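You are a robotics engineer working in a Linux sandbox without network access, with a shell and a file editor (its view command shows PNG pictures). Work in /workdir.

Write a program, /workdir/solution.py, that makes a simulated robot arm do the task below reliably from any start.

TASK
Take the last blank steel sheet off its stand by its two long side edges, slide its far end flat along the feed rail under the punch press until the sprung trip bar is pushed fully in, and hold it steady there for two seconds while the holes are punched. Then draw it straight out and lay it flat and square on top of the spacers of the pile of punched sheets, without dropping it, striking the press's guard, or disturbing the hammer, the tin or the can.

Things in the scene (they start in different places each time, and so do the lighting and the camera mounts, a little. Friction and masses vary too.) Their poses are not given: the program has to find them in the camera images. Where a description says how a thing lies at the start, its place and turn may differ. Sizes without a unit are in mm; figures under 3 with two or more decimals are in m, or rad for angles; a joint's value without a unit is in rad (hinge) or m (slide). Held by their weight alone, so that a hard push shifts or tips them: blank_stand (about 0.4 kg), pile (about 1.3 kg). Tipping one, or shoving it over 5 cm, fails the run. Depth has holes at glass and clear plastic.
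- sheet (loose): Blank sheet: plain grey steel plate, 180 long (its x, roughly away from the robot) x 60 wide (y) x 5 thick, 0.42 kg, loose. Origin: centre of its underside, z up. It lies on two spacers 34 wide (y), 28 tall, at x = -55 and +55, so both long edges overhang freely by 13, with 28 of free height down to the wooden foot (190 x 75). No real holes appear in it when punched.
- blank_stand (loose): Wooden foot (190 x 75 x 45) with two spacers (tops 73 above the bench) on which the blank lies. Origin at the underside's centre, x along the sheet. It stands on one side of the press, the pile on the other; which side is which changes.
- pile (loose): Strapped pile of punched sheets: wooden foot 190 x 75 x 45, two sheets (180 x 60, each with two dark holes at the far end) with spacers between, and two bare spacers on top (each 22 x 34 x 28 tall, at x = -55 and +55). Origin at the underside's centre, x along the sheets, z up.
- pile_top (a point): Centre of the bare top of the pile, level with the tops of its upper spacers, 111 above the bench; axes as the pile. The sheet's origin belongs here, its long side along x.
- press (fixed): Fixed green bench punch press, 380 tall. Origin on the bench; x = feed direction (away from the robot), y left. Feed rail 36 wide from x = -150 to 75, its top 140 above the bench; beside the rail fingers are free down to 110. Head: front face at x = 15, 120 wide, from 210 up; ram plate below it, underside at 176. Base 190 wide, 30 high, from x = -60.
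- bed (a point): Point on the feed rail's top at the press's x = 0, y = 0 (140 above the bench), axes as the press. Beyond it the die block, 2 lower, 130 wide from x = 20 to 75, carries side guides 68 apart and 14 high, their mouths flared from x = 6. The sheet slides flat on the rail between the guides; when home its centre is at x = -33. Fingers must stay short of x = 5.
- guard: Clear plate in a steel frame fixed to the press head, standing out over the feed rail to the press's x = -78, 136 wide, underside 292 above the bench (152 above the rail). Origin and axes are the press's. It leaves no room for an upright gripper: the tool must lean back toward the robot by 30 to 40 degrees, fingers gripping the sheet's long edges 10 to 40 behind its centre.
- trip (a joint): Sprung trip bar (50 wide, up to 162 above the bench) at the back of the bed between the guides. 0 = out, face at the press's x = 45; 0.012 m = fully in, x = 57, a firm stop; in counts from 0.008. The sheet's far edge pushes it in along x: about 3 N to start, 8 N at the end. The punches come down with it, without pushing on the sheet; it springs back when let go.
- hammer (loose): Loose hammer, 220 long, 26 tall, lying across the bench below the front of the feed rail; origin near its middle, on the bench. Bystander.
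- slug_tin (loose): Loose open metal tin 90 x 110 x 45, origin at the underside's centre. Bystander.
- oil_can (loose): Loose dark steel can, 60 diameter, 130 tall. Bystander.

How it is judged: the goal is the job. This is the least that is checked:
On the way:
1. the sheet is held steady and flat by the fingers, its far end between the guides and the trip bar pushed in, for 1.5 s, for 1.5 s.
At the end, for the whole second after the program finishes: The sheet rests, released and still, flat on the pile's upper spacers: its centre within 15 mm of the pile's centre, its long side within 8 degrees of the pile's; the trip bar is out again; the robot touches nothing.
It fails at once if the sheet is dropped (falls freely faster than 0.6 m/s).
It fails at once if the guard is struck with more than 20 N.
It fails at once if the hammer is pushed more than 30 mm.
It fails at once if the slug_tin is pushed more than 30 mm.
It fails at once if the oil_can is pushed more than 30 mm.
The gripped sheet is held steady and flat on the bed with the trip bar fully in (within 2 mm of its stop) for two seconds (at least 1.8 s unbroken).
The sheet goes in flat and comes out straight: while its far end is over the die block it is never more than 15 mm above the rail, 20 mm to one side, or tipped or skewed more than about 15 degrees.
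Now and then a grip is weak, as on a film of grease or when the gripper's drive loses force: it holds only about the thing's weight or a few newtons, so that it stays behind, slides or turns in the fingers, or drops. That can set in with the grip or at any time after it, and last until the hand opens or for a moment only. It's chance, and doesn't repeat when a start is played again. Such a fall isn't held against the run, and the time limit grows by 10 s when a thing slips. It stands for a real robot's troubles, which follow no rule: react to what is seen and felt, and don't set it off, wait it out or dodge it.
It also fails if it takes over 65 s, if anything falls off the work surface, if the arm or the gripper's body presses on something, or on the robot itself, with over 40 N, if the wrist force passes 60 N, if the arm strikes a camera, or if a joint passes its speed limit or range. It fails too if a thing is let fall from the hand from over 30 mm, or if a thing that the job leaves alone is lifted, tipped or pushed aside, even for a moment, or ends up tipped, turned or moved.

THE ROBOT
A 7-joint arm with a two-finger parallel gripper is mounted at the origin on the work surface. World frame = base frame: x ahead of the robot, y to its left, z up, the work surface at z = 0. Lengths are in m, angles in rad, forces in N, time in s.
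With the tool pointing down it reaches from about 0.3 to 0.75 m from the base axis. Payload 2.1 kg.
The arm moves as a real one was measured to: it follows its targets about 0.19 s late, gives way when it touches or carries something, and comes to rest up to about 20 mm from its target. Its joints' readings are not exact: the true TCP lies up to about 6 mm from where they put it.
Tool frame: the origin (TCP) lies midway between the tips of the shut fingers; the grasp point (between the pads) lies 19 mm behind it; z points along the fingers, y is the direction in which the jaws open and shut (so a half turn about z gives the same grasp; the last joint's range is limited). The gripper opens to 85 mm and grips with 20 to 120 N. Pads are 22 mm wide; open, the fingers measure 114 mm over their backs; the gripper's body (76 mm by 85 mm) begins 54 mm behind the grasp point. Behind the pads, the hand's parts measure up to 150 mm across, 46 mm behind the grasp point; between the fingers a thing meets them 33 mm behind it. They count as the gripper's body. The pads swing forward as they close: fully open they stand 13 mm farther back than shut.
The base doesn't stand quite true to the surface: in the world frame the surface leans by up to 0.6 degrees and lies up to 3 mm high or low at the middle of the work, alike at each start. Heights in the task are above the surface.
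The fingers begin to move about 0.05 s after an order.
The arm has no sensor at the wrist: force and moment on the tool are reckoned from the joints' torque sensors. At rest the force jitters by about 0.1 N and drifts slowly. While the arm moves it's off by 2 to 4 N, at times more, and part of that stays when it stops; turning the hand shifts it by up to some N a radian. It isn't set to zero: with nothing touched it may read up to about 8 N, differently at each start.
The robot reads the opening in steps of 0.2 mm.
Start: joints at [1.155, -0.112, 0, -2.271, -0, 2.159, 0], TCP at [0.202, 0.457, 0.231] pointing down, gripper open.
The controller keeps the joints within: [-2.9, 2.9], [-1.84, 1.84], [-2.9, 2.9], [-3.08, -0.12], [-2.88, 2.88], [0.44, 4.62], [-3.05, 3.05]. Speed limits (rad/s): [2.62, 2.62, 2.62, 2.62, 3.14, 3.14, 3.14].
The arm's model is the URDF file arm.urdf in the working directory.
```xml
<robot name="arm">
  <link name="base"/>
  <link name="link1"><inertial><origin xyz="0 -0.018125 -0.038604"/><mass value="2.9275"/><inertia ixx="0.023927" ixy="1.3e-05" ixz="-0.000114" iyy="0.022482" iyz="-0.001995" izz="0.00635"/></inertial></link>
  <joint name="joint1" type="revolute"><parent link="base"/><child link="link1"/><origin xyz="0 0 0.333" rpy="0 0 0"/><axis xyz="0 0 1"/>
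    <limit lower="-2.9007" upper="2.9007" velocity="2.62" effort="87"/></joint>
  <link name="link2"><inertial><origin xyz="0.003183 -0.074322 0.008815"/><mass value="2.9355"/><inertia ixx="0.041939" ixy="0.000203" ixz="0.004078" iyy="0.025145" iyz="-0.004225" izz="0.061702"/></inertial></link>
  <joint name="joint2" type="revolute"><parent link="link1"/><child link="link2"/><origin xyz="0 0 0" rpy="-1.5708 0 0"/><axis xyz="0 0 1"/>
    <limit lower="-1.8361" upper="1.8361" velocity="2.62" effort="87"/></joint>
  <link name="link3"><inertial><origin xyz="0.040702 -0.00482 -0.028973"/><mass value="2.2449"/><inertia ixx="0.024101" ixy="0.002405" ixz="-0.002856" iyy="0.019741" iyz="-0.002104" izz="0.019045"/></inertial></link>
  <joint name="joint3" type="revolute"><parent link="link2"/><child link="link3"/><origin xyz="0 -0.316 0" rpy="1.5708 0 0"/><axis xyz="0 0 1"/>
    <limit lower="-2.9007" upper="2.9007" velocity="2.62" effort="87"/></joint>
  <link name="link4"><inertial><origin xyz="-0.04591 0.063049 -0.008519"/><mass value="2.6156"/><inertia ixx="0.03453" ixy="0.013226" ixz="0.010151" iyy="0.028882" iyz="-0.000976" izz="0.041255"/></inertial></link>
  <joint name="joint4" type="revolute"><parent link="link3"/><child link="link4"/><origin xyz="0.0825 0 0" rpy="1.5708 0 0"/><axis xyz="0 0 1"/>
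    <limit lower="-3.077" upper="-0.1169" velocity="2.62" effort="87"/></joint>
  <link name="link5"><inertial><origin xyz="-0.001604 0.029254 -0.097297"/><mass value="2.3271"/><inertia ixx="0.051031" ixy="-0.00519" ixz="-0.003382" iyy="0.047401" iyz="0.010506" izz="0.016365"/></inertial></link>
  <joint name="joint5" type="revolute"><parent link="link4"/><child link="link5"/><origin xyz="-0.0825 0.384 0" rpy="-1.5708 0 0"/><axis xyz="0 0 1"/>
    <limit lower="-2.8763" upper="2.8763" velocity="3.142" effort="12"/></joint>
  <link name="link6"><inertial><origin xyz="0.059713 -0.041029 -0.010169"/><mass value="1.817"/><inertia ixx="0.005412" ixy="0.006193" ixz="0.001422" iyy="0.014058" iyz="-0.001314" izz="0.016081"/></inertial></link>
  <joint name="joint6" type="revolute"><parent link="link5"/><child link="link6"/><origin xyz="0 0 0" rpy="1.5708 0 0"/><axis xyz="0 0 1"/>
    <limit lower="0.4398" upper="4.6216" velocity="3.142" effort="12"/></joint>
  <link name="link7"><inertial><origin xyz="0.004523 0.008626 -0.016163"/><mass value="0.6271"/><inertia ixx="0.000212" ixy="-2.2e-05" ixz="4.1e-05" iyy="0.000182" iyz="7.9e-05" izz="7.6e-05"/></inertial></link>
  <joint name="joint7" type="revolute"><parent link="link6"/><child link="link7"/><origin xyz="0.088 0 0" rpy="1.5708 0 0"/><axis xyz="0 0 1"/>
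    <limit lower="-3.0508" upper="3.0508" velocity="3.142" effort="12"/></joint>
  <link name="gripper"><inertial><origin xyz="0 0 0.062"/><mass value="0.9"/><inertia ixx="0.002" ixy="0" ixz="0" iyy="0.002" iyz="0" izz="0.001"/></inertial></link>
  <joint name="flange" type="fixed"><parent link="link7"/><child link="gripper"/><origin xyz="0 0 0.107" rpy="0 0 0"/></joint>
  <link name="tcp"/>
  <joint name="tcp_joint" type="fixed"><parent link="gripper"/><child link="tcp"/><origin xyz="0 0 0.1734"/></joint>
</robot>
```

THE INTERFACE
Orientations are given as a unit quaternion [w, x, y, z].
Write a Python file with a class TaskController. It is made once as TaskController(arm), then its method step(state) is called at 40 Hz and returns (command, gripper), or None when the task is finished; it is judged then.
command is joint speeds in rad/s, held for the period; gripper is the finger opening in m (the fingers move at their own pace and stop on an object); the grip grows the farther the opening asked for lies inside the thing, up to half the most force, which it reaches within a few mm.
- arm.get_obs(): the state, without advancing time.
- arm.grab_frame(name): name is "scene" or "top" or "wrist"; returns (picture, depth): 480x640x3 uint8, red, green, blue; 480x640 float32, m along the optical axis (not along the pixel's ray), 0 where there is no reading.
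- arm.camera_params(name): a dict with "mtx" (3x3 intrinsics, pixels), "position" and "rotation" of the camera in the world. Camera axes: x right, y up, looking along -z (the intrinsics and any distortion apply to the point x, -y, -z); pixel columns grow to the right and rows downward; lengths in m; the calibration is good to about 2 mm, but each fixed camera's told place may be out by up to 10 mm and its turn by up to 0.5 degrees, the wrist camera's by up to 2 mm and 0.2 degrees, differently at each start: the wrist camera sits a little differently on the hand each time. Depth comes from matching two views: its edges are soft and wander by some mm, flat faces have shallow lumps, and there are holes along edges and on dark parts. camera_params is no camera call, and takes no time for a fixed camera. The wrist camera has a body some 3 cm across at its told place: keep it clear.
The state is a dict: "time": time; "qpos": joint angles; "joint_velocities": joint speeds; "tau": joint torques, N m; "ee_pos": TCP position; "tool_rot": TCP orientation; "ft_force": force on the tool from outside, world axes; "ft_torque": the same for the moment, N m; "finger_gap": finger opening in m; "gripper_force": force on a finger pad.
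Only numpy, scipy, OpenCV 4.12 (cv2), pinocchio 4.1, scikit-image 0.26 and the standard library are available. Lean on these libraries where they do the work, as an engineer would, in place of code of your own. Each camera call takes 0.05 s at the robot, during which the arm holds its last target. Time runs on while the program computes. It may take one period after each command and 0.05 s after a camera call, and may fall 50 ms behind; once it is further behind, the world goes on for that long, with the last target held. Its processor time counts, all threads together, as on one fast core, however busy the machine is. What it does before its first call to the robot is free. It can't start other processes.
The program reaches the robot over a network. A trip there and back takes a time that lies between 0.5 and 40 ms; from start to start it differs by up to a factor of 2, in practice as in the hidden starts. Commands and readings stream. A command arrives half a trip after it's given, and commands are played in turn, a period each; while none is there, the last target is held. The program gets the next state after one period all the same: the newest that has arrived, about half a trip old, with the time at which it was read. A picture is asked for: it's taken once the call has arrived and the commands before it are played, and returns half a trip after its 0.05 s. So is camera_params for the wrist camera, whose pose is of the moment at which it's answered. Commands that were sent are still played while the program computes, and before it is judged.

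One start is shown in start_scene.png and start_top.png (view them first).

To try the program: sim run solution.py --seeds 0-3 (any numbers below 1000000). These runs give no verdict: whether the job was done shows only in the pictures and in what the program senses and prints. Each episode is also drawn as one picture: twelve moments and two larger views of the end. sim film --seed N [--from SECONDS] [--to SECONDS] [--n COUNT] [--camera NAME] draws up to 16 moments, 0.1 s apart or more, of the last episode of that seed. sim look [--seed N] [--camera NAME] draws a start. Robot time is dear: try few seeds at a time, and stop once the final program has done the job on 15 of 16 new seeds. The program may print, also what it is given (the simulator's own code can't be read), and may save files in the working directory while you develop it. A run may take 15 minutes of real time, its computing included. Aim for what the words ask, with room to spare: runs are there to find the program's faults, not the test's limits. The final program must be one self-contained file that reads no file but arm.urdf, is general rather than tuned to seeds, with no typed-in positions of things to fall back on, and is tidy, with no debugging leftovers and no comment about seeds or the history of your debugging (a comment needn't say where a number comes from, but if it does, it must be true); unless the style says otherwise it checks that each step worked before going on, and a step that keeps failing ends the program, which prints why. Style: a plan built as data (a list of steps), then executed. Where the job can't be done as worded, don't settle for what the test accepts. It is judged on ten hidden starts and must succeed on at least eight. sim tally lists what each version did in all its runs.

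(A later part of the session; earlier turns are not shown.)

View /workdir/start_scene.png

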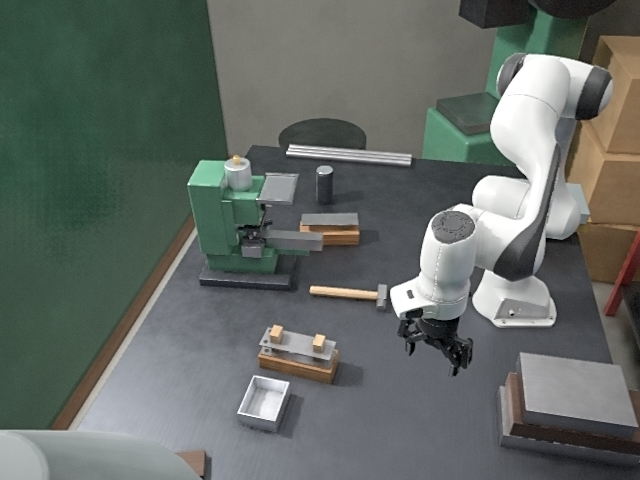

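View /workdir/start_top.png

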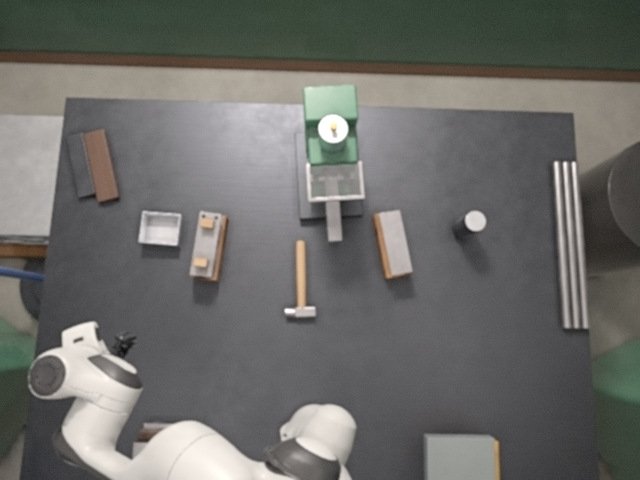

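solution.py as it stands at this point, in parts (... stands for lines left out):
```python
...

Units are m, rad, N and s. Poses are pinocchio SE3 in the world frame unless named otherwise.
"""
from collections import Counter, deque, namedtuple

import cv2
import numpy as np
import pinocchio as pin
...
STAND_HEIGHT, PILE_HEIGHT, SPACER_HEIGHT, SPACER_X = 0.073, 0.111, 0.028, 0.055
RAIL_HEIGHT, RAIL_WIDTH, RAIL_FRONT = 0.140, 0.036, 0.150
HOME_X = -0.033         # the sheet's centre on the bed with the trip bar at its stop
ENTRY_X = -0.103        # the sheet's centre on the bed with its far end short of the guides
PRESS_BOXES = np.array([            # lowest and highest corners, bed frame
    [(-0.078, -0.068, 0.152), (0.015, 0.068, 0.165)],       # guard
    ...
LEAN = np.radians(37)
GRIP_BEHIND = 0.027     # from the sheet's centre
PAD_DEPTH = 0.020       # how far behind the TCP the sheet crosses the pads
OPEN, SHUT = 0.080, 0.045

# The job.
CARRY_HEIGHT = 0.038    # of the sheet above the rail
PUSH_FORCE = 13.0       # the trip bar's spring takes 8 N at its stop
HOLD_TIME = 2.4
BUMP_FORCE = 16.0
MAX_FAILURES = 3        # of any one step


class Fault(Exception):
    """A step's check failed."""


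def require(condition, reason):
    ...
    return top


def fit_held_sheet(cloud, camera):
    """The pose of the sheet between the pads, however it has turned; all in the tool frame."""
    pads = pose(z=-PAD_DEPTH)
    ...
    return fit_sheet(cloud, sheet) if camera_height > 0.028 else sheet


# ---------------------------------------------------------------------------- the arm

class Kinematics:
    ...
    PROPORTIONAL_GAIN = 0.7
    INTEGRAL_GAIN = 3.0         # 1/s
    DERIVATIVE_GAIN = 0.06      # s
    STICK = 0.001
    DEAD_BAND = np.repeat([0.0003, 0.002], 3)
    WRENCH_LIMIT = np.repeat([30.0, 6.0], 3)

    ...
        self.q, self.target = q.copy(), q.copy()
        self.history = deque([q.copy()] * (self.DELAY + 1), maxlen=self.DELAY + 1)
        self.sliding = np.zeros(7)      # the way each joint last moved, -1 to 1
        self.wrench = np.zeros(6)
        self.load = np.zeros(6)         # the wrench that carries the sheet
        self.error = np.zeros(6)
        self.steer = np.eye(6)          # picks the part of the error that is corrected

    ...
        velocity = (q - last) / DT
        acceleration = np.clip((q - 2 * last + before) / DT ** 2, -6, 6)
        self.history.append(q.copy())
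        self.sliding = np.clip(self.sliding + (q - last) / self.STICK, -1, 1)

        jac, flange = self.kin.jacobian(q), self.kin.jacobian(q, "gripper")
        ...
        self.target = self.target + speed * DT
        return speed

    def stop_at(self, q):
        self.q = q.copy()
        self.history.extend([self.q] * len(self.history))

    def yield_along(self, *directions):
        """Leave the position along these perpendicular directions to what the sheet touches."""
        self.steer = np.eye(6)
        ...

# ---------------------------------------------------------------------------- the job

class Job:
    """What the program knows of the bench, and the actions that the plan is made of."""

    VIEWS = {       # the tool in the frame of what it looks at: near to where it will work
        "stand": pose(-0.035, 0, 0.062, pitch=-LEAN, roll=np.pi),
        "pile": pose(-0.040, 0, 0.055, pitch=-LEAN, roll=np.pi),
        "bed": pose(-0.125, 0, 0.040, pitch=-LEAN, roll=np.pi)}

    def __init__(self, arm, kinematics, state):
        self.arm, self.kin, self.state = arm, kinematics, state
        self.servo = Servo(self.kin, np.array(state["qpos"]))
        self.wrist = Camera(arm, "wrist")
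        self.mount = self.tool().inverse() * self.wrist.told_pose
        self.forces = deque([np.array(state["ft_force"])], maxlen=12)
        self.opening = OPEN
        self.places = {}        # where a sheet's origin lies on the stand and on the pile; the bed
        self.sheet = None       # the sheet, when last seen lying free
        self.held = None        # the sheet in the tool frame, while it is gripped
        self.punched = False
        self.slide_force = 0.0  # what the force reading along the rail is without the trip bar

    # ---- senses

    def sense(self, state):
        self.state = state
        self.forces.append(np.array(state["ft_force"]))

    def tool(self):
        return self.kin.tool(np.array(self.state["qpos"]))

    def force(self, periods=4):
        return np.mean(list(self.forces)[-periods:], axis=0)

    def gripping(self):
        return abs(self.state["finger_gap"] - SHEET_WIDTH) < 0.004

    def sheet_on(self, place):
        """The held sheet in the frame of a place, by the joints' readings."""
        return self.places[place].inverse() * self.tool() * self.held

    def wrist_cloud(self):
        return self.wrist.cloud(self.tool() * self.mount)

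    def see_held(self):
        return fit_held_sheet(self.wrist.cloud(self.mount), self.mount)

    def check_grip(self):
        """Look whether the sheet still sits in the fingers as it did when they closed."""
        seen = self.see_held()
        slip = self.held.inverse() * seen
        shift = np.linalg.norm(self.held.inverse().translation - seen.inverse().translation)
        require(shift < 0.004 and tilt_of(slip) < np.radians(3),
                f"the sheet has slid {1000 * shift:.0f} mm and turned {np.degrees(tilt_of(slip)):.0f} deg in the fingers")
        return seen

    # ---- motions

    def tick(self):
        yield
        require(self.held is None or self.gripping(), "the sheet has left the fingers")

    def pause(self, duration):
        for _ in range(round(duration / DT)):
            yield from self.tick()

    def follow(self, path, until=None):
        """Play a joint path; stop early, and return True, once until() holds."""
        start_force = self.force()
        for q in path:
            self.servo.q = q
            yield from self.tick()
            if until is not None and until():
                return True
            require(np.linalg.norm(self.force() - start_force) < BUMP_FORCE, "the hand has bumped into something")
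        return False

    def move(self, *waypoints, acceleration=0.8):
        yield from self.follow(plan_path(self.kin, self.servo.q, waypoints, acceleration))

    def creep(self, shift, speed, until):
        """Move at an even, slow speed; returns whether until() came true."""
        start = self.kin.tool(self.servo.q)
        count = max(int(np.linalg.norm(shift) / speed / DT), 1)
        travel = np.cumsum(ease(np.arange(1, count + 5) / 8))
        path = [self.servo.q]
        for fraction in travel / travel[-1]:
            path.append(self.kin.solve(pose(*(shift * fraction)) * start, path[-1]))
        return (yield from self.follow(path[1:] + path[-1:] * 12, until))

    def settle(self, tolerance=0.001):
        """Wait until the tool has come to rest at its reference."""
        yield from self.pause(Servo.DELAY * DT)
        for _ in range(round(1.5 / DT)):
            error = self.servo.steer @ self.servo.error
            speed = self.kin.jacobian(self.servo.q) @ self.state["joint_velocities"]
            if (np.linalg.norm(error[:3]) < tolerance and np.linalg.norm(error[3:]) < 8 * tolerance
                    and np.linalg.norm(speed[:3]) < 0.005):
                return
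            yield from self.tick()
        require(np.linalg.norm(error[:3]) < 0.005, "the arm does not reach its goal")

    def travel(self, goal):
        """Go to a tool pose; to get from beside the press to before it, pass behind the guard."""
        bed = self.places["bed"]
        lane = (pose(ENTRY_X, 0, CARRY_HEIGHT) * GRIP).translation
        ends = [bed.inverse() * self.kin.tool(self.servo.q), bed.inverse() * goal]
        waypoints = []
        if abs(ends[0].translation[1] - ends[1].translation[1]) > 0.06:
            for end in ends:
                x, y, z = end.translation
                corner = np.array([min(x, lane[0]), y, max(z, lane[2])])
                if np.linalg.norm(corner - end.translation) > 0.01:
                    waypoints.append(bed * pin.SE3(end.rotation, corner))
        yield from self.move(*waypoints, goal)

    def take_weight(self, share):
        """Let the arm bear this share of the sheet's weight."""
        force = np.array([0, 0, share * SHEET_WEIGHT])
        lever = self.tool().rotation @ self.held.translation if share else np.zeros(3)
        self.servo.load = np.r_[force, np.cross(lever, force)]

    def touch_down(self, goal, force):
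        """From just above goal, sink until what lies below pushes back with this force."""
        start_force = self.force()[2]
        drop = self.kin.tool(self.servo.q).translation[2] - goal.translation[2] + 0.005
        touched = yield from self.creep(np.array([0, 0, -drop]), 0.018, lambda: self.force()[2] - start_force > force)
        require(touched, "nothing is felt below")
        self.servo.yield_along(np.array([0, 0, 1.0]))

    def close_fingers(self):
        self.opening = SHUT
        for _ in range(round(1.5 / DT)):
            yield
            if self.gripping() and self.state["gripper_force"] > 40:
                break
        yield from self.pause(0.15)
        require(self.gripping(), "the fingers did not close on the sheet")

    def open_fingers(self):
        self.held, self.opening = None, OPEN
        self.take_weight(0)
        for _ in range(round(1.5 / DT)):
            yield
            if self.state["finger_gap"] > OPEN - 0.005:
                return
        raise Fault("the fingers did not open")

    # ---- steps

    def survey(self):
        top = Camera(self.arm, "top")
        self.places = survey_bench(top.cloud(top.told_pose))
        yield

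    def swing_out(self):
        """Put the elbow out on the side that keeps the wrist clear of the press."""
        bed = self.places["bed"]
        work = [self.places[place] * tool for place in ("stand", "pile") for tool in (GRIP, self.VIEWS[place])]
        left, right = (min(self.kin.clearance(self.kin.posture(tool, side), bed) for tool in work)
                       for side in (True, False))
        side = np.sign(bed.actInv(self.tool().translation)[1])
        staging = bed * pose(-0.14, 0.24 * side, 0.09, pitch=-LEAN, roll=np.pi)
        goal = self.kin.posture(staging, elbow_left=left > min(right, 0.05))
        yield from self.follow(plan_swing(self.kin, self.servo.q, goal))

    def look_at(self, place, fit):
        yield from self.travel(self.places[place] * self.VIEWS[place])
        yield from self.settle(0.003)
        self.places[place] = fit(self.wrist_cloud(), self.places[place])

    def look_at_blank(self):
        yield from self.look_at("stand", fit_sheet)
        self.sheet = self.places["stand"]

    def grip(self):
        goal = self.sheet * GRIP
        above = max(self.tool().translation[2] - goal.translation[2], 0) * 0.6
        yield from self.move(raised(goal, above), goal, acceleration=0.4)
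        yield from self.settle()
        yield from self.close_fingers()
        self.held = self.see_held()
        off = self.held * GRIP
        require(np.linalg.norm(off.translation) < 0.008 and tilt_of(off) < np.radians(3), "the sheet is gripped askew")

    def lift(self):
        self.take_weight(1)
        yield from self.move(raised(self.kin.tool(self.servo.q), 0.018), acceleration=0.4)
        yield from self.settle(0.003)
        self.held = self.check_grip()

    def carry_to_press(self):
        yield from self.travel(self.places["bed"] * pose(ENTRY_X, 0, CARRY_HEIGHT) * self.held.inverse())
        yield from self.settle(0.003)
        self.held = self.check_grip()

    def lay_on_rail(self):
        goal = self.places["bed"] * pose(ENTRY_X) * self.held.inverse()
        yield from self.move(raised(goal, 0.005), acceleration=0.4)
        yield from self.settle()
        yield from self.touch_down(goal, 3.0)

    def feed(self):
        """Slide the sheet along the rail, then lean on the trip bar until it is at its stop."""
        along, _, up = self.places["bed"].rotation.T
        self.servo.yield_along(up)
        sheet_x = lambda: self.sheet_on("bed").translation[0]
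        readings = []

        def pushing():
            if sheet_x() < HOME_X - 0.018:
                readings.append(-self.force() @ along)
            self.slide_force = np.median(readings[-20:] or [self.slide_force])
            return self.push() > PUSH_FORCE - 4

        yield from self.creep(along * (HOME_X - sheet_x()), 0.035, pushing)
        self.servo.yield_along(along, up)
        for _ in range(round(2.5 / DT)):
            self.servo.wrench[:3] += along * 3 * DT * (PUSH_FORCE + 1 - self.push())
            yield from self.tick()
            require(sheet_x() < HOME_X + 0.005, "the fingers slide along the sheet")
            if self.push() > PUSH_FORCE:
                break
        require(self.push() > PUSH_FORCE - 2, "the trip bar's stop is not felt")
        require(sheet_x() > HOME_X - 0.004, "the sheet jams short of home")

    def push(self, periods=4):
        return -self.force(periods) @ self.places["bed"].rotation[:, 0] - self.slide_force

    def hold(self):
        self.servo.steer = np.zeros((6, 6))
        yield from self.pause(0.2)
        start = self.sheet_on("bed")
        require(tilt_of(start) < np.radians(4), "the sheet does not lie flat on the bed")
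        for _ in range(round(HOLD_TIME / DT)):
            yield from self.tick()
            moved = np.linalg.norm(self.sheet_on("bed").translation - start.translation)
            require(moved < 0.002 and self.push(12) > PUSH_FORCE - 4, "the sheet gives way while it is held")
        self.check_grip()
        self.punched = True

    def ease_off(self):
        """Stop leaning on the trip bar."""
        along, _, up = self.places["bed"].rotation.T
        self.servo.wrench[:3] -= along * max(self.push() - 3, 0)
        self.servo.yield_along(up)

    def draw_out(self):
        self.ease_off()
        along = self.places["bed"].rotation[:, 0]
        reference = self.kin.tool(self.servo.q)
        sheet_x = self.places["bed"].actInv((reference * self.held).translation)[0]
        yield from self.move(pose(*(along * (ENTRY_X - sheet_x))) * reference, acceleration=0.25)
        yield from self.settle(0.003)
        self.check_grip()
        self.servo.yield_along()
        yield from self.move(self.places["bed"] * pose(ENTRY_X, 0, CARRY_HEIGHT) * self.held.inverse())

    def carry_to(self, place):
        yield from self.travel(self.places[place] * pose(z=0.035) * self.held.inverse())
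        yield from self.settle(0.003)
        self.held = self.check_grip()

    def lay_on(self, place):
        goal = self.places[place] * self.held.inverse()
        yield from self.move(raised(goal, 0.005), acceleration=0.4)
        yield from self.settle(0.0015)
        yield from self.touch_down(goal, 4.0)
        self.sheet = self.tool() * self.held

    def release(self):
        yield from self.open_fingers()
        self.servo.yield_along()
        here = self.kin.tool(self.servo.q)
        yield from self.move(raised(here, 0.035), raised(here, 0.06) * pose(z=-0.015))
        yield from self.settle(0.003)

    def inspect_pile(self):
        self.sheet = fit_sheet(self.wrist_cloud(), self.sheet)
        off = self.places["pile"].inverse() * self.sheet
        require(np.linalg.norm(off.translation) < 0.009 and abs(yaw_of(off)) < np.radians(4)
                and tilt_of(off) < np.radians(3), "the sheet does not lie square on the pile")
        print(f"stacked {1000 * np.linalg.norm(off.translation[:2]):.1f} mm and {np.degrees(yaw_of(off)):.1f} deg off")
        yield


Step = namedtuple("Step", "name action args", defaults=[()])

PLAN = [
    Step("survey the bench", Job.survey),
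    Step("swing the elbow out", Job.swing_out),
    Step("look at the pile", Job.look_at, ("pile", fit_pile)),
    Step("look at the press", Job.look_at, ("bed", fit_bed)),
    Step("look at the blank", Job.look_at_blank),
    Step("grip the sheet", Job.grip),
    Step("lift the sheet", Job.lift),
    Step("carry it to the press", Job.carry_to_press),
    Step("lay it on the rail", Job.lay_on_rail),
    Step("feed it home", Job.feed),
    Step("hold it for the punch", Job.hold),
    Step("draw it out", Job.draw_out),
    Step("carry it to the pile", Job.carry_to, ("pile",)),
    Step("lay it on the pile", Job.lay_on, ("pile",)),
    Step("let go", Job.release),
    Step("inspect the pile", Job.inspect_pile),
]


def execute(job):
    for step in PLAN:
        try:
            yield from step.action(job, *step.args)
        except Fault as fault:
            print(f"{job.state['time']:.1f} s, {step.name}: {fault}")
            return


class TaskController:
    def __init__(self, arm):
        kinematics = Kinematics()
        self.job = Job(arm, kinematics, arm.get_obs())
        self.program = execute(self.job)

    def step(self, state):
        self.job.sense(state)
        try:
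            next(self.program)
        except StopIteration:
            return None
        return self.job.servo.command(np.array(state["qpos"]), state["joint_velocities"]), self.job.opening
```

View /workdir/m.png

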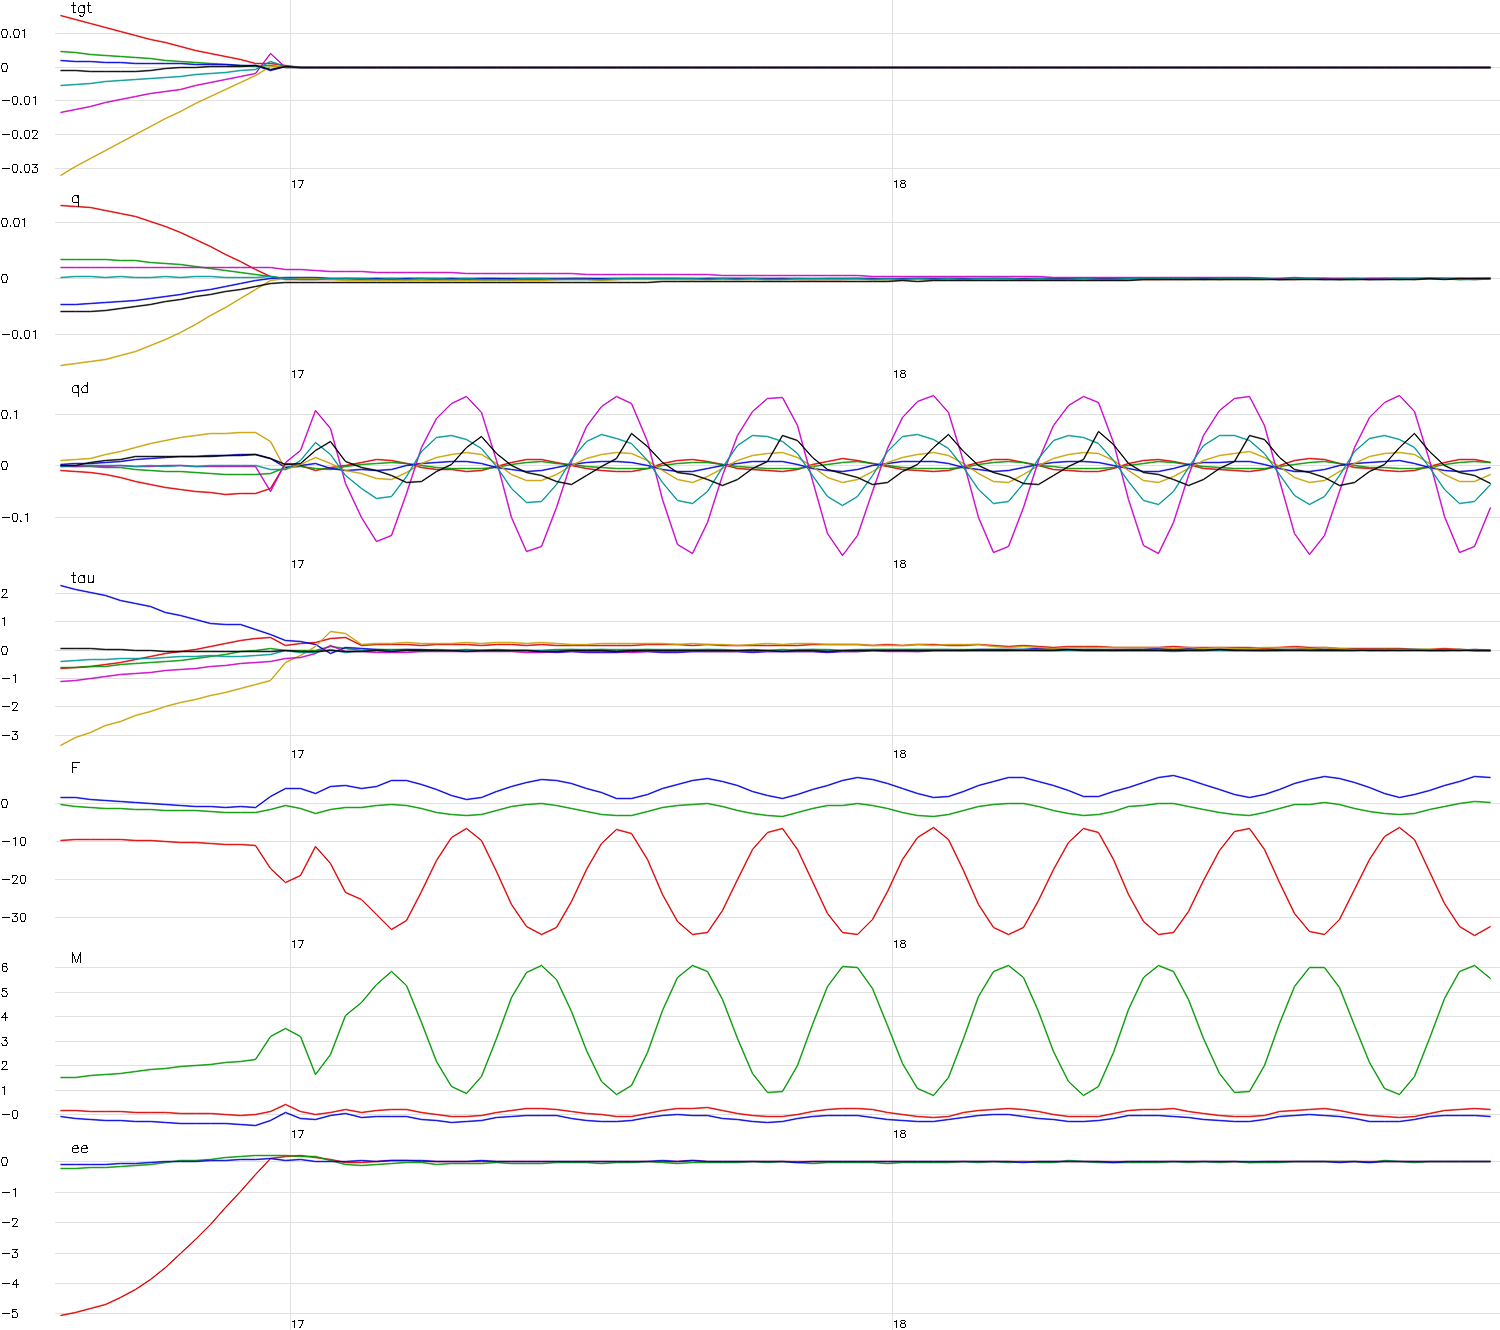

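```bash
cd /workdir; python3 - <<'E'
s=open('solution.py').read()
def between(s,a,b,new):
    i=s.index(a);j=s.index(b,i) if b else len(s);return s[:i]+new+s[j:]

s=between(s,"# The job.\n","\n\nclass Fault",'''# The job.
HOVER = 0.065           # carrying height over a support: clears a sheet that has tipped in the fingers
STOP_FORCE = 3.0        # a rise in force, without motion, that tells the trip bar's stop from its spring
HOLD_TIME = 2.4
BUMP_FORCE = 16.0
MAX_FAILURES = 3        # of any one step
''')
s=s.replace("OPEN, SHUT = 0.080, 0.045","OPEN, NARROW, LOOSE, SHUT = 0.080, 0.070, 0.058, 0.045")
s=s.replace("ENTRY_X = -0.103 ","TRIP_TRAVEL = 0.012\nENTRY_X = -0.103 ")

s=between(s,"def fit_held_sheet","# ---------------------------------------------------------------------------- the arm",'''def along_edges(p):
    """Which points lie where a sheet overhangs the rail or the spacers, short of the pads."""
    return abs(abs(p[..., 1]) - 0.0235) < 0.0025


def fit_sheet_on(cloud, support):
    """The pose of a sheet that lies about straight on a support, however far along it."""
    p = local(cloud, support * pose(z=SHEET_THICKNESS))
    x = p[along_edges(p) & in_box(p, 0.22, 0.03, 0.003), 0]
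    require(len(x) > 200, "no sheet lies there")
    return fit_sheet(cloud, support * pose(np.percentile(x, 1) + SHEET_LENGTH / 2))


def fit_held_sheet(cloud, camera):
    """The pose of the sheet between the pads, however it has turned; all in the tool frame."""
    pads = pose(z=-PAD_DEPTH)
    p = local(cloud, pads)
    palm = (p[..., 2] < -0.028) & (abs(p[..., 0]) < 0.028)
    p = p[along_edges(p) & in_box(p, 0.13, 0.03, 0.13) & ~palm]
    leans = np.radians(np.arange(-30, 85, 1.5))
    offsets = np.linspace(-0.026, 0.026, 53)
    heights = np.outer(np.sin(leans), p[:, 0]) - np.outer(np.cos(leans), p[:, 2])
    votes = np.array([np.convolve(np.histogram(h, 53, (-0.0265, 0.0265))[0], np.ones(3), "same") for h in heights])
    votes *= 1 - 8 * abs(offsets)
    require(votes.max() > 50, "the sheet is not in sight between the fingers")
    row, column = np.unravel_index(votes.argmax(), votes.shape)
    face = pads * pose(pitch=-leans[row], roll=np.pi).inverse() * pose(z=offsets[column])
    on_face = local(p, pads.inverse() * face)
    near_end = np.percentile(on_face[abs(on_face[:, 2]) < 0.003, 0], 1)
    camera_height = face.actInv(camera.translation)[2]      # below zero it sees the underside
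    seen_at = np.interp(camera_height, (-0.01, 0.01), (0, SHEET_THICKNESS))
    sheet = face * pose(near_end + SHEET_LENGTH / 2, 0, -seen_at)
    return fit_sheet(cloud, sheet) if camera_height > 0.035 else sheet


def find_sheets(cloud, camera):
    """The poses of all flat faces in sight that have the sheet's outline."""
    nearness = -1 / local(cloud, camera)[..., 2]        # linear in the pixels across a plane
    valid = np.isfinite(nearness).astype(np.float32)
    fine, coarse = (cv2.GaussianBlur(np.nan_to_num(nearness), (0, 0), sigma)
                    / (cv2.GaussianBlur(valid, (0, 0), sigma) + 1e-6) for sigma in (1.5, 3.0))
    edges = cv2.dilate((abs(fine - coarse) > 0.0004 * fine ** 2).astype(np.uint8), np.ones((5, 5)))
    sheets = []
    for region in regions(edges == 0, 1500):
        points = cloud[region & (valid > 0)][::3]
        if len(points) < 300:
            continue
        frame = fit_plane(points, pose(*points.mean(axis=0)), (0.1, 0.005))
        centre, length, width, yaw = bounding_rectangle(local(points, frame))
        if 0.13 < length < SHEET_LENGTH + 0.005 and 0.03 < width < SHEET_WIDTH + 0.003:
            try:
                sheets.append(fit_sheet(cloud, frame * pose(*centre, -SHEET_THICKNESS, yaw)))
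            except Fault:
                continue
    return sheets


def in_hands_way(cloud, tool):
    """How many points lie where the hand would be, with its fingers NARROW apart."""
    p = local(cloud[::2, ::2], tool)
    fingers = in_box(p + (0, 0, 0.030), 0.016, 0.056, 0.020) & (abs(p[..., 1]) > 0.034)
    return (fingers | in_box(p + (0, 0, 0.080), 0.025, 0.078, 0.030) | in_box(p + (0.03, 0, 0.14), 0.075, 0.045, 0.04)).sum()


''')

s=between(s,"    def stop_at","    def yield_along",'''    def let_up(self, q):
        """Stop where the arm is, and drop the force that has built up against an obstacle."""
        self.q, self.wrench = q.copy(), self.free_wrench.copy()
        self.history.extend([self.q] * len(self.history))

''')
s=s.replace("        self.wrench = np.zeros(6)\n","        self.wrench = np.zeros(6)\n        self.free_wrench = np.zeros(6)  # the wrench when the arm last came to rest in the air\n")
s=s.replace("    STICK = 0.001\n","").replace("self.STICK","0.001")

s=between(s,"class Job:",None,'''class Job:
    """What the program knows of the bench, and the actions that the plan is made of."""

    VIEWS = {       # the tool in the frame of what it looks at: near to where it will work
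        "stand": pose(-0.035, 0, 0.062, pitch=-LEAN, roll=np.pi),
        "pile": pose(-0.045, 0, 0.060, pitch=-LEAN, roll=np.pi),
        "bed": pose(-0.125, 0, 0.040, pitch=-LEAN, roll=np.pi)}

    def __init__(self, arm, kinematics, state):
        self.arm, self.kin, self.state = arm, kinematics, state
        self.servo = Servo(self.kin, np.array(state["qpos"]))
        self.wrist = Camera(arm, "wrist")
        self.mount = self.tool().inverse() * self.wrist.told_pose
        self.forces = deque([np.array(state["ft_force"])], maxlen=12)
        self.opening = OPEN
        self.places = {}        # the tops of the stand and of the pile, and the bed
        self.sheet = None       # the sheet, when last seen lying free
        self.held = None        # the sheet in the tool frame, while it is gripped
        self.handled = False    # whether the fingers have been at the sheet
        self.punched = False
        self.slide_force = 0.0  # the force reading along the rail short of the trip bar

    # ---- senses

    def sense(self, state):
        self.state = state
        self.forces.append(np.array(state["ft_force"]))

    def tool(self):
        return self.kin.tool(np.array(self.state["qpos"]))

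    def reference(self):
        return self.kin.tool(self.servo.q)

    def force(self, periods=4):
        return np.mean(list(self.forces)[-periods:], axis=0)

    def push(self, periods=4):
        """The force with which the sheet is pushed into the press."""
        return -self.force(periods) @ self.places["bed"].rotation[:, 0] - self.slide_force

    def gripping(self):
        return abs(self.state["finger_gap"] - SHEET_WIDTH) < 0.005

    def spot(self, place):
        """Where the sheet is laid down on a place."""
        return self.places[place] * pose(ENTRY_X if place == "bed" else 0)

    def on_bed(self):
        """The held sheet in the bed's frame."""
        return self.places["bed"].inverse() * self.tool() * self.held

    def lies_on(self, place, sheet):
        off = self.places[place].inverse() * sheet
        x, y, z = off.translation
        flat = abs(z) < 0.003 and tilt_of(off) < np.radians(3)
        skew = np.degrees(abs(yaw_of(off)))
        if place == "pile":
            return flat and np.hypot(x, y) < 0.009 and skew < 4
        return flat and abs(y) < 0.012 and skew < 12 and (-0.135 < x < -0.025 if place == "bed" else abs(x) < 0.03)

    def wrist_cloud(self):
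        return self.wrist.cloud(self.tool() * self.mount)

    def see_held(self):
        return fit_held_sheet(self.wrist.cloud(self.mount), self.mount)

    def check_grip(self):
        """Look whether the sheet still sits in the fingers as it did at the last look."""
        seen = self.see_held()
        slid = np.linalg.norm(self.held.inverse().translation - seen.inverse().translation)
        turned = np.degrees(tilt_of(self.held.inverse() * seen))
        require(slid < 0.003 and turned < 2.5,
                f"the sheet has slid {1000 * slid:.0f} mm and turned {turned:.0f} degrees in the fingers")
        self.held = seen

    # ---- motions

    def tick(self):
        yield
        require(self.held is None or self.gripping(), "the sheet has left the fingers")

    def pause(self, duration):
        for _ in range(round(duration / DT)):
            yield from self.tick()

    def follow(self, path, until=None):
        """Play a joint path; stop early, and return True, once until() holds."""
        room = [self.kin.clearance(q, self.places["bed"]) for q in path[::6]]
        require(min(room) > min(0.005, room[0] - 0.002), "the way leads too near the press")
        start_force = self.force()
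        for q in path:
            self.servo.q = q
            yield from self.tick()
            if until is not None and until():
                return True
            require(np.linalg.norm(self.force() - start_force) < BUMP_FORCE, "the hand has bumped into something")
        return False

    def move(self, *waypoints, acceleration=0.8):
        yield from self.follow(plan_path(self.kin, self.servo.q, waypoints, acceleration))

    def creep(self, shift, speed, until):
        """Move at an even, slow speed; returns whether until() came true."""
        start, path = self.reference(), [self.servo.q]
        travel = np.cumsum(ease(np.arange(1, np.linalg.norm(shift) / speed / DT + 5) / 8))
        for fraction in travel / travel[-1]:
            path.append(self.kin.solve(pose(*(shift * fraction)) * start, path[-1]))
        return (yield from self.follow(path[1:] + path[-1:] * 16, until))

    def settle(self, tolerance=0.003):
        """Wait until the tool has come to rest at its reference."""
        yield from self.pause(Servo.DELAY * DT)
        for _ in range(round(1.2 / DT)):
            error = self.servo.steer @ self.servo.error
            speed = self.kin.jacobian(self.servo.q) @ self.state["joint_velocities"]
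            if (np.linalg.norm(error[:3]) < tolerance and np.linalg.norm(error[3:]) < 8 * tolerance
                    and np.linalg.norm(speed[:3]) < 0.005):
                break
            yield from self.tick()
        require(np.linalg.norm(error[:3]) < 0.005, "the arm does not reach its goal")
        self.servo.free_wrench = self.servo.wrench.copy()

    def travel(self, goal):
        """Go to a tool pose and stop there; any way across the bench passes in front of the guard."""
        bed = self.places["bed"]
        ends = [bed.inverse() * self.reference(), bed.inverse() * goal]
        waypoints = []
        if abs(ends[0].translation[1] - ends[1].translation[1]) > 0.06:
            for end in ends:
                x, y, z = end.translation
                lane = -0.205 + 0.145 * end.rotation[0, 2]      # an upright hand keeps farther off
                corner = np.array([min(x, lane), y, max(z, HOVER - 0.015)])
                if np.linalg.norm(corner - end.translation) > 0.02:
                    waypoints.append(bed * pin.SE3(end.rotation, corner))
        yield from self.move(*waypoints, goal)
        yield from self.settle()

    def bear_weight(self, bearing):
        force = np.array([0, 0, SHEET_WEIGHT if bearing else 0])
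        lever = self.tool().rotation @ self.held.translation if bearing else np.zeros(3)
        self.servo.load = np.r_[force, np.cross(lever, force)]

    def touch_down(self, goal):
        """Sink to goal, and a little past it, until something pushes back; returns whether it did."""
        start_force = self.force()[2]
        drop = self.reference().translation[2] - goal.translation[2] + 0.005
        return (yield from self.creep(np.array([0, 0, -drop]), 0.018, lambda: self.force()[2] - start_force > 3.5))

    def rest_on_support(self):
        """Leave the held sheet's weight, and its height, to what it lies on."""
        self.servo.let_up(np.array(self.state["qpos"]))
        self.bear_weight(False)
        self.servo.yield_along(np.array([0, 0, 1.0]))

    def close_fingers(self):
        self.opening, self.handled = SHUT, True
        for _ in range(round(0.8 / DT)):
            yield
            if self.gripping() and self.state["gripper_force"] > 40:
                break
        yield from self.pause(0.15)
        require(self.gripping(), "the fingers did not close on the sheet")
        self.held = self.see_held()

    def open_fingers(self, opening=OPEN):
        self.held, self.opening = None, opening
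        self.bear_weight(False)
        self.servo.yield_along()
        for _ in range(round(1.5 / DT)):
            yield
            if abs(self.state["finger_gap"] - opening) < 0.003:
                return
        raise Fault("the fingers did not open")

    # ---- the steps of the plan

    def survey(self):
        yield
        top = Camera(self.arm, "top")
        self.places = survey_bench(top.cloud(top.told_pose))

    def swing_out(self):
        """Put the elbow out on the side that keeps the wrist clear of the press."""
        bed = self.places["bed"]
        work = [self.places[place] * tool for place in ("stand", "pile") for tool in (GRIP, self.VIEWS[place])]
        left, right = (min(self.kin.clearance(self.kin.posture(tool, side), bed) for tool in work)
                       for side in (True, False))
        side = np.sign(bed.actInv(self.tool().translation)[1])
        staging = bed * pose(-0.14, 0.24 * side, 0.09, pitch=-LEAN, roll=np.pi)
        goal = self.kin.posture(staging, elbow_left=left > min(right, 0.05))
        yield from self.follow(plan_swing(self.kin, self.servo.q, goal))

    def look_at(self, place, fit):
        yield from self.travel(self.places[place] * self.VIEWS[place])
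        self.places[place] = fit(self.wrist_cloud(), self.places[place])

    def look_at_blank(self):
        yield from self.travel(self.places["stand"] * self.VIEWS["stand"])
        self.sheet = fit_sheet(self.wrist_cloud(), self.places["stand"])
        if not self.handled:
            self.places["stand"] = self.sheet

    def grip(self):
        goal = self.sheet * GRIP
        above = max(self.tool().translation[2] - goal.translation[2], 0) * 0.6
        yield from self.move(raised(goal, above), goal, acceleration=0.4)
        yield from self.settle(0.001)
        yield from self.close_fingers()
        off = self.held * GRIP
        require(np.linalg.norm(off.translation) < 0.008 and tilt_of(off) < np.radians(3), "the sheet is gripped askew")

    def lift(self):
        self.bear_weight(True)
        self.servo.yield_along()
        yield from self.move(raised(self.reference(), 0.018), acceleration=0.4)
        yield from self.settle()
        self.check_grip()

    def carry_to(self, place):
        yield from self.travel(raised(self.spot(place), HOVER) * self.held.inverse())
        self.check_grip()

    def lay_on(self, place):
        goal = self.spot(place) * self.held.inverse()
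        yield from self.move(raised(goal, 0.005), acceleration=0.5)
        yield from self.settle(0.0015)
        require((yield from self.touch_down(goal)), "nothing is felt under the sheet")
        self.rest_on_support()
        yield from self.pause(0.1)
        self.check_grip()

    def slide_to(self, x):
        """Slide the sheet, straight on the rail, until its centre is at x."""
        bed = self.places["bed"]
        now, _, z = bed.actInv((self.reference() * self.held).translation)
        yield from self.move(*(bed * pose(at, 0, z) * self.held.inverse() for at in (now, x)), acceleration=0.2)

    def feed(self):
        """Slide the sheet up to the trip bar, and push that in until its stop is felt."""
        yield from self.slide_to(HOME_X - TRIP_TRAVEL - 0.004)
        self.slide_force += self.push(8)
        trace = []

        def at_stop():
            x = self.on_bed().translation[0]
            require(x < HOME_X + 0.004, "the fingers slide along the sheet")
            trace.append((x, self.push()))
            before = max((force for at, force in trace if at < x - 0.0007), default=np.inf)
            return x > HOME_X - 0.005 and self.push() > max(before, 5) + STOP_FORCE

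        along, _, up = self.places["bed"].rotation.T
        felt = yield from self.creep(along * (TRIP_TRAVEL + 0.009), 0.012, at_stop)
        require(felt, "the trip bar's stop is not felt")
        self.servo.freeze()

    def hold(self):
        yield from self.pause(0.2)
        start = self.on_bed()
        require(abs(start.translation[0] - HOME_X) < 0.003 and tilt_of(start) < np.radians(3),
                "the sheet is not home and flat")
        for _ in range(round(HOLD_TIME / DT)):
            yield from self.tick()
            moved = np.linalg.norm(self.on_bed().translation - start.translation)
            require(moved < 0.001 and self.push(12) > 5, "the sheet gives way while it is held")
        self.check_grip()
        require(self.on_bed().translation[0] > start.translation[0] - 0.0015, "the sheet has crept back")
        self.punched = True

    def draw_out(self):
        self.rest_on_support()
        yield from self.slide_to(ENTRY_X)
        yield from self.settle()
        self.check_grip()

    def let_go(self):
        yield from self.open_fingers()
        here = self.reference()
        yield from self.move(raised(here, 0.035), raised(here, 0.06) * pose(z=-0.015))
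        yield from self.settle()

    def inspect_pile(self):
        yield
        self.sheet = fit_sheet(self.wrist_cloud(), self.places["pile"])
        require(self.lies_on("pile", self.sheet), "the sheet does not lie square on the pile")
        off = self.places["pile"].inverse() * self.sheet
        print(f"The sheet lies on the pile, {1000 * np.linalg.norm(off.translation[:2]):.1f} mm "
              f"and {abs(np.degrees(yaw_of(off))):.1f} degrees off.")

    # ---- the steps of recovery

    def take_stock(self):
        """Stop, and find out where the sheet is; returns a key of RECOVERY."""
        self.servo.let_up(np.array(self.state["qpos"]))
        self.servo.yield_along()
        self.held = None
        yield from self.pause(0.3)
        wanted = ("bed", "pile" if self.punched else "stand")
        place = min(wanted, key=lambda name: abs(self.places[name].actInv(self.tool().translation)[1]))
        if self.opening < SHEET_WIDTH and self.gripping():
            self.held = self.see_held()
            resting = self.lies_on(place, self.tool() * self.held)
            return ("on " if resting else "over ") + place, self.punched
        yield from self.open_fingers()
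        try:
            self.sheet = fit_sheet_on(self.wrist_cloud(), self.places[place])
        except Fault:
            yield from self.search()
        return next(("on " + name for name in wanted if self.lies_on(name, self.sheet)), "astray"), self.punched

    def search(self):
        """Look down on the bench, first where the sheet was lost, then to either side."""
        bed, pile = self.places["bed"], self.places["pile"]
        lost_y = bed.actInv(self.tool().translation)[1]
        yield from self.move(raised(self.reference(), 0.025))
        for x, y, lean in ((-0.19, 0, 0.3), (-0.14, 0, 0.55), (-0.19, 0.13, 0.3), (-0.19, -0.13, 0.3)):
            yield from self.travel(bed * pose(x, np.clip(lost_y + y, -0.35, 0.35), 0.09, pitch=-lean, roll=np.pi))
            for sheet in find_sheets(self.wrist_cloud(), self.tool() * self.mount):
                off = pile.actInv(sheet.translation)
                if np.hypot(*off[:2]) > 0.04 or off[2] > -0.015:        # not one of the pile's own
                    self.sheet = sheet
                    return
        raise Fault("the sheet is nowhere in sight")

    def regrip_on_rail(self):
        """Take the sheet off the trip bar, open the hand, and grip afresh where it lies."""
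        bed = self.places["bed"]
        if self.held is not None:
            back = max(self.on_bed().translation[0] - (HOME_X - TRIP_TRAVEL - 0.002), 0)
            yield from self.move(pose(*(-back * bed.rotation[:, 0])) * self.reference(), acceleration=0.4)
            yield from self.open_fingers()
        else:
            yield from self.travel(bed * self.VIEWS["bed"])
        yield from self.settle()
        self.sheet = fit_sheet_on(self.wrist_cloud(), bed)
        yield from self.grip()
        self.rest_on_support()

    def set_down(self, place):
        """Lay down a sheet that sits anyhow in the fingers; the support turns back one that has tipped."""
        pivot = self.held.actInv(np.array([0, 0, -PAD_DEPTH]))
        lean = np.arctan2(self.held.rotation[2, 0], -self.held.rotation[2, 2])
        tipped = lean - np.clip(lean, -0.1, LEAN + 0.05)
        level = self.held * pose(*pivot, pitch=-tipped) * pose(*-pivot)
        goal = self.spot(place) * level.inverse()
        self.bear_weight(True)
        if np.linalg.norm((goal.translation - self.tool().translation)[:2]) > 0.03:
            yield from self.travel(raised(goal, HOVER))
        above = raised(goal, 0.005 + 0.12 * abs(np.sin(tipped)))
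        yield from self.move(above, acceleration=0.5)
        if tipped:
            self.opening = LOOSE
            yield from self.move(raised(goal, 0.001), acceleration=0.2)
        yield from self.touch_down(goal)
        self.rest_on_support()
        self.held = level

    def shallow_grip(self, cloud):
        """A grip with the fingertips, on a sheet that may lie flat on the bench, that the hand has room for."""
        require(tilt_of(self.sheet) < np.radians(40), "the sheet stands too steep to be picked up")
        for lean, behind, turn in product((0, 0.25, 0.5), (0, 0.02, -0.02, 0.04), (0, np.pi)):
            tips_back = 0.007 - 0.011 * np.tan(lean) + SHEET_THICKNESS / 2 / np.cos(lean)
            tool = self.sheet * pose(yaw=turn) * grip_pose(behind, lean, tips_back)
            try:
                path = plan_path(self.kin, self.servo.q, [raised(tool, 0.14), tool], 5.0)
            except Fault:
                continue
            if (in_hands_way(cloud, tool) < 15
                    and min(self.kin.clearance(q, self.places["bed"]) for q in path[::3]) > 0.008):
                return self.sheet * pose(yaw=turn), grip_pose(behind, lean, tips_back)
        raise Fault("the sheet lies where the hand cannot get at it")

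    def pick_up(self):
        self.sheet, grip = self.shallow_grip(self.wrist_cloud())
        yield from self.open_fingers(NARROW)
        yield from self.move(raised(self.sheet * grip, 0.14), raised(self.sheet * grip, 0.06))
        yield from self.settle()
        self.sheet = fit_sheet(self.wrist_cloud(), self.sheet)
        goal = self.sheet * grip
        yield from self.move(goal * pose(z=-0.03), goal * pose(z=-0.007), acceleration=0.5)
        yield from self.settle(0.0015)
        if (yield from self.touch_down(goal)):
            self.servo.let_up(np.array(self.state["qpos"]))
            yield from self.move(raised(self.reference(), 0.002))       # the pads swing forward as they close
        yield from self.close_fingers()
        yield from self.lift()
        clear_height = self.places["pile"].translation[2] + 0.025
        yield from self.move(raised(self.reference(), max(clear_height - self.tool().translation[2], 0)))


# ---------------------------------------------------------------------------- the plan

Step = namedtuple("Step", "name action args", defaults=[()])

LOOK = [
    Step("survey the bench", Job.survey),
    Step("swing the elbow out", Job.swing_out),
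    Step("look at the pile", Job.look_at, ("pile", fit_pile)),
    Step("look at the press", Job.look_at, ("bed", fit_bed))]
FETCH = [
    Step("look at the blank", Job.look_at_blank),
    Step("grip the sheet", Job.grip),
    Step("lift it off the stand", Job.lift),
    Step("carry it to the press", Job.carry_to, ("bed",)),
    Step("lay it on the rail", Job.lay_on, ("bed",))]
PUNCH = [
    Step("feed it home", Job.feed),
    Step("hold it for the punch", Job.hold)]
STACK = [
    Step("draw it out", Job.draw_out),
    Step("lift it off the rail", Job.lift),
    Step("carry it to the pile", Job.carry_to, ("pile",)),
    Step("lay it on the pile", Job.lay_on, ("pile",))]
FINISH = [
    Step("let go", Job.let_go),
    Step("inspect the pile", Job.inspect_pile)]

PLAN = LOOK + FETCH + PUNCH + STACK + FINISH

LET_GO = [Step("let go on the stand", Job.let_go)]
REGRIP = [Step("grip afresh on the rail", Job.regrip_on_rail)]
PICK_UP = [Step("pick the sheet up", Job.pick_up)]
TO_STAND, TO_RAIL, TO_PILE = ([Step(f"set it down on the {place}", Job.set_down, (place,))]
                              for place in ("stand", "bed", "pile"))

RECOVERY = {        # (where the sheet is, whether it is punched): the rest of the job
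    ("on stand", False): LET_GO + FETCH + PUNCH + STACK + FINISH,
    ("over stand", False): TO_STAND + LET_GO + FETCH + PUNCH + STACK + FINISH,
    ("astray", False): PICK_UP + TO_STAND + LET_GO + FETCH + PUNCH + STACK + FINISH,
    ("on bed", False): REGRIP + PUNCH + STACK + FINISH,
    ("over bed", False): TO_RAIL + REGRIP + PUNCH + STACK + FINISH,
    ("on bed", True): REGRIP + STACK + FINISH,
    ("over bed", True): TO_RAIL + REGRIP + STACK + FINISH,
    ("on pile", True): FINISH,
    ("over pile", True): TO_PILE + FINISH,
    ("astray", True): PICK_UP + TO_PILE + FINISH}
TAKE_STOCK = Step("find the sheet", Job.take_stock)


def execute(job, plan):
    steps, failures = list(plan), Counter()
    while steps:
        step = steps.pop(0)
        try:
            situation = yield from step.action(job, *step.args)
        except Fault as fault:
            print(f"{job.state['time']:.1f} s, {step.name}: {fault}")
            failures[step.name] += 1
            if failures[step.name] >= MAX_FAILURES:
                print(f"Giving up: '{step.name}' has failed {MAX_FAILURES} times.")
                return
            steps = [TAKE_STOCK] if job.handled else [step] + steps
        else:
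            if situation is not None:
                print(f"{job.state['time']:.1f} s, the sheet is {situation[0]}")
                steps = list(RECOVERY[situation])


class TaskController:
    def __init__(self, arm):
        kinematics = Kinematics()
        self.job = Job(arm, kinematics, arm.get_obs())
        self.program = execute(self.job, PLAN)

    def step(self, state):
        self.job.sense(state)
        try:
            next(self.program)
        except StopIteration:
            return None
        return self.job.servo.command(np.array(state["qpos"]), state["joint_velocities"]), self.job.opening
''')
s=s.replace("from collections import Counter, deque, namedtuple\n","from collections import Counter, deque, namedtuple\nfrom itertools import product\n")
s=s.replace('''    def yield_along(''','''    def freeze(self):
        """Correct nothing more, so that the target stands still."""
        self.steer = np.zeros((6, 6))

    def yield_along(''')
open('solution.py','w').write(s)
E
sed -i 's/^_lists=.*/_lists=[PLAN]+list(RECOVERY.values());TAKE_STOCK=_wrap(TAKE_STOCK)/' dev/tail.py
cat > dev/replay.py <<'E'
import sys,os;os.chdir('/workdir');sys.path.insert(0,'/workdir')
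from solution import *
import pickle,time
np.set_printoptions(precision=1,suppress=True,linewidth=170)
def load(tag):
    d=pickle.load(open(f'data/run_{tag}.pkl','rb'));mount=pin.SE3(d['mount']);kin=Kinematics()
    for n,st,(im,D),ev in d['fr']:
        if n!='wrist':continue
        c=d['rays']*np.where(D>0,D,np.float32(np.nan))[...,None];T=kin.tool(st['qpos'])
        yield st,ev,cv2.transform(c,mount.homogeneous[:3]),cv2.transform(c,(T*mount).homogeneous[:3]),mount,T,{k:pin.SE3(v) for k,v in d['places'].items()},im
show=lambda T:(T.translation*1e3,np.degrees(pin.rpy.matrixToRpy(T.rotation)))
if __name__=='__main__':
  for tag in sys.argv[1:]:
    for st,ev,ct,cw,mount,T,pl,im in load(tag):
        t=time.time()
        try: r=show(GRIP*fit_held_sheet(ct,mount)) if st['finger_gap']<.065 else [show(x) for x in find_sheets(cw,T*mount)]
        except Fault as e: r=e
        print('%.1f'%st['time'],ev,r,'%.0f ms'%((time.time()-t)*1e3))
E
OMP_NUM_THREADS=1 python3 dev/replay.py 0.2871
```

```text
4.7 look at the pile [] 170 ms
6.5 look at the press [(array([633.7, 235. ,  66.4]), array([-1.2,  0.5,  4.2]))] 307 ms
8.3 look at the blank [(array([603.6, 234. ,  72.9]), array([-1.5,  0.1,  4.4]))] 97 ms
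10.0 grip the sheet (array([ 0.1,  2.2, -0.3]), array([ 0.1,  0. , -0.1])) 146 ms
10.8 lift the sheet (array([-0.1,  2.3, -0.4]), array([ 0.1,  0.3, -0.1])) 52 ms
12.7 carry it to the press (array([ 0.1,  2.3, -0.4]), array([ 0.1,  0.3, -0.1])) 47 ms
19.6 hold it for the punch (array([ 0. ,  2.3, -0.3]), array([0. , 0.1, 0. ])) 49 ms
```

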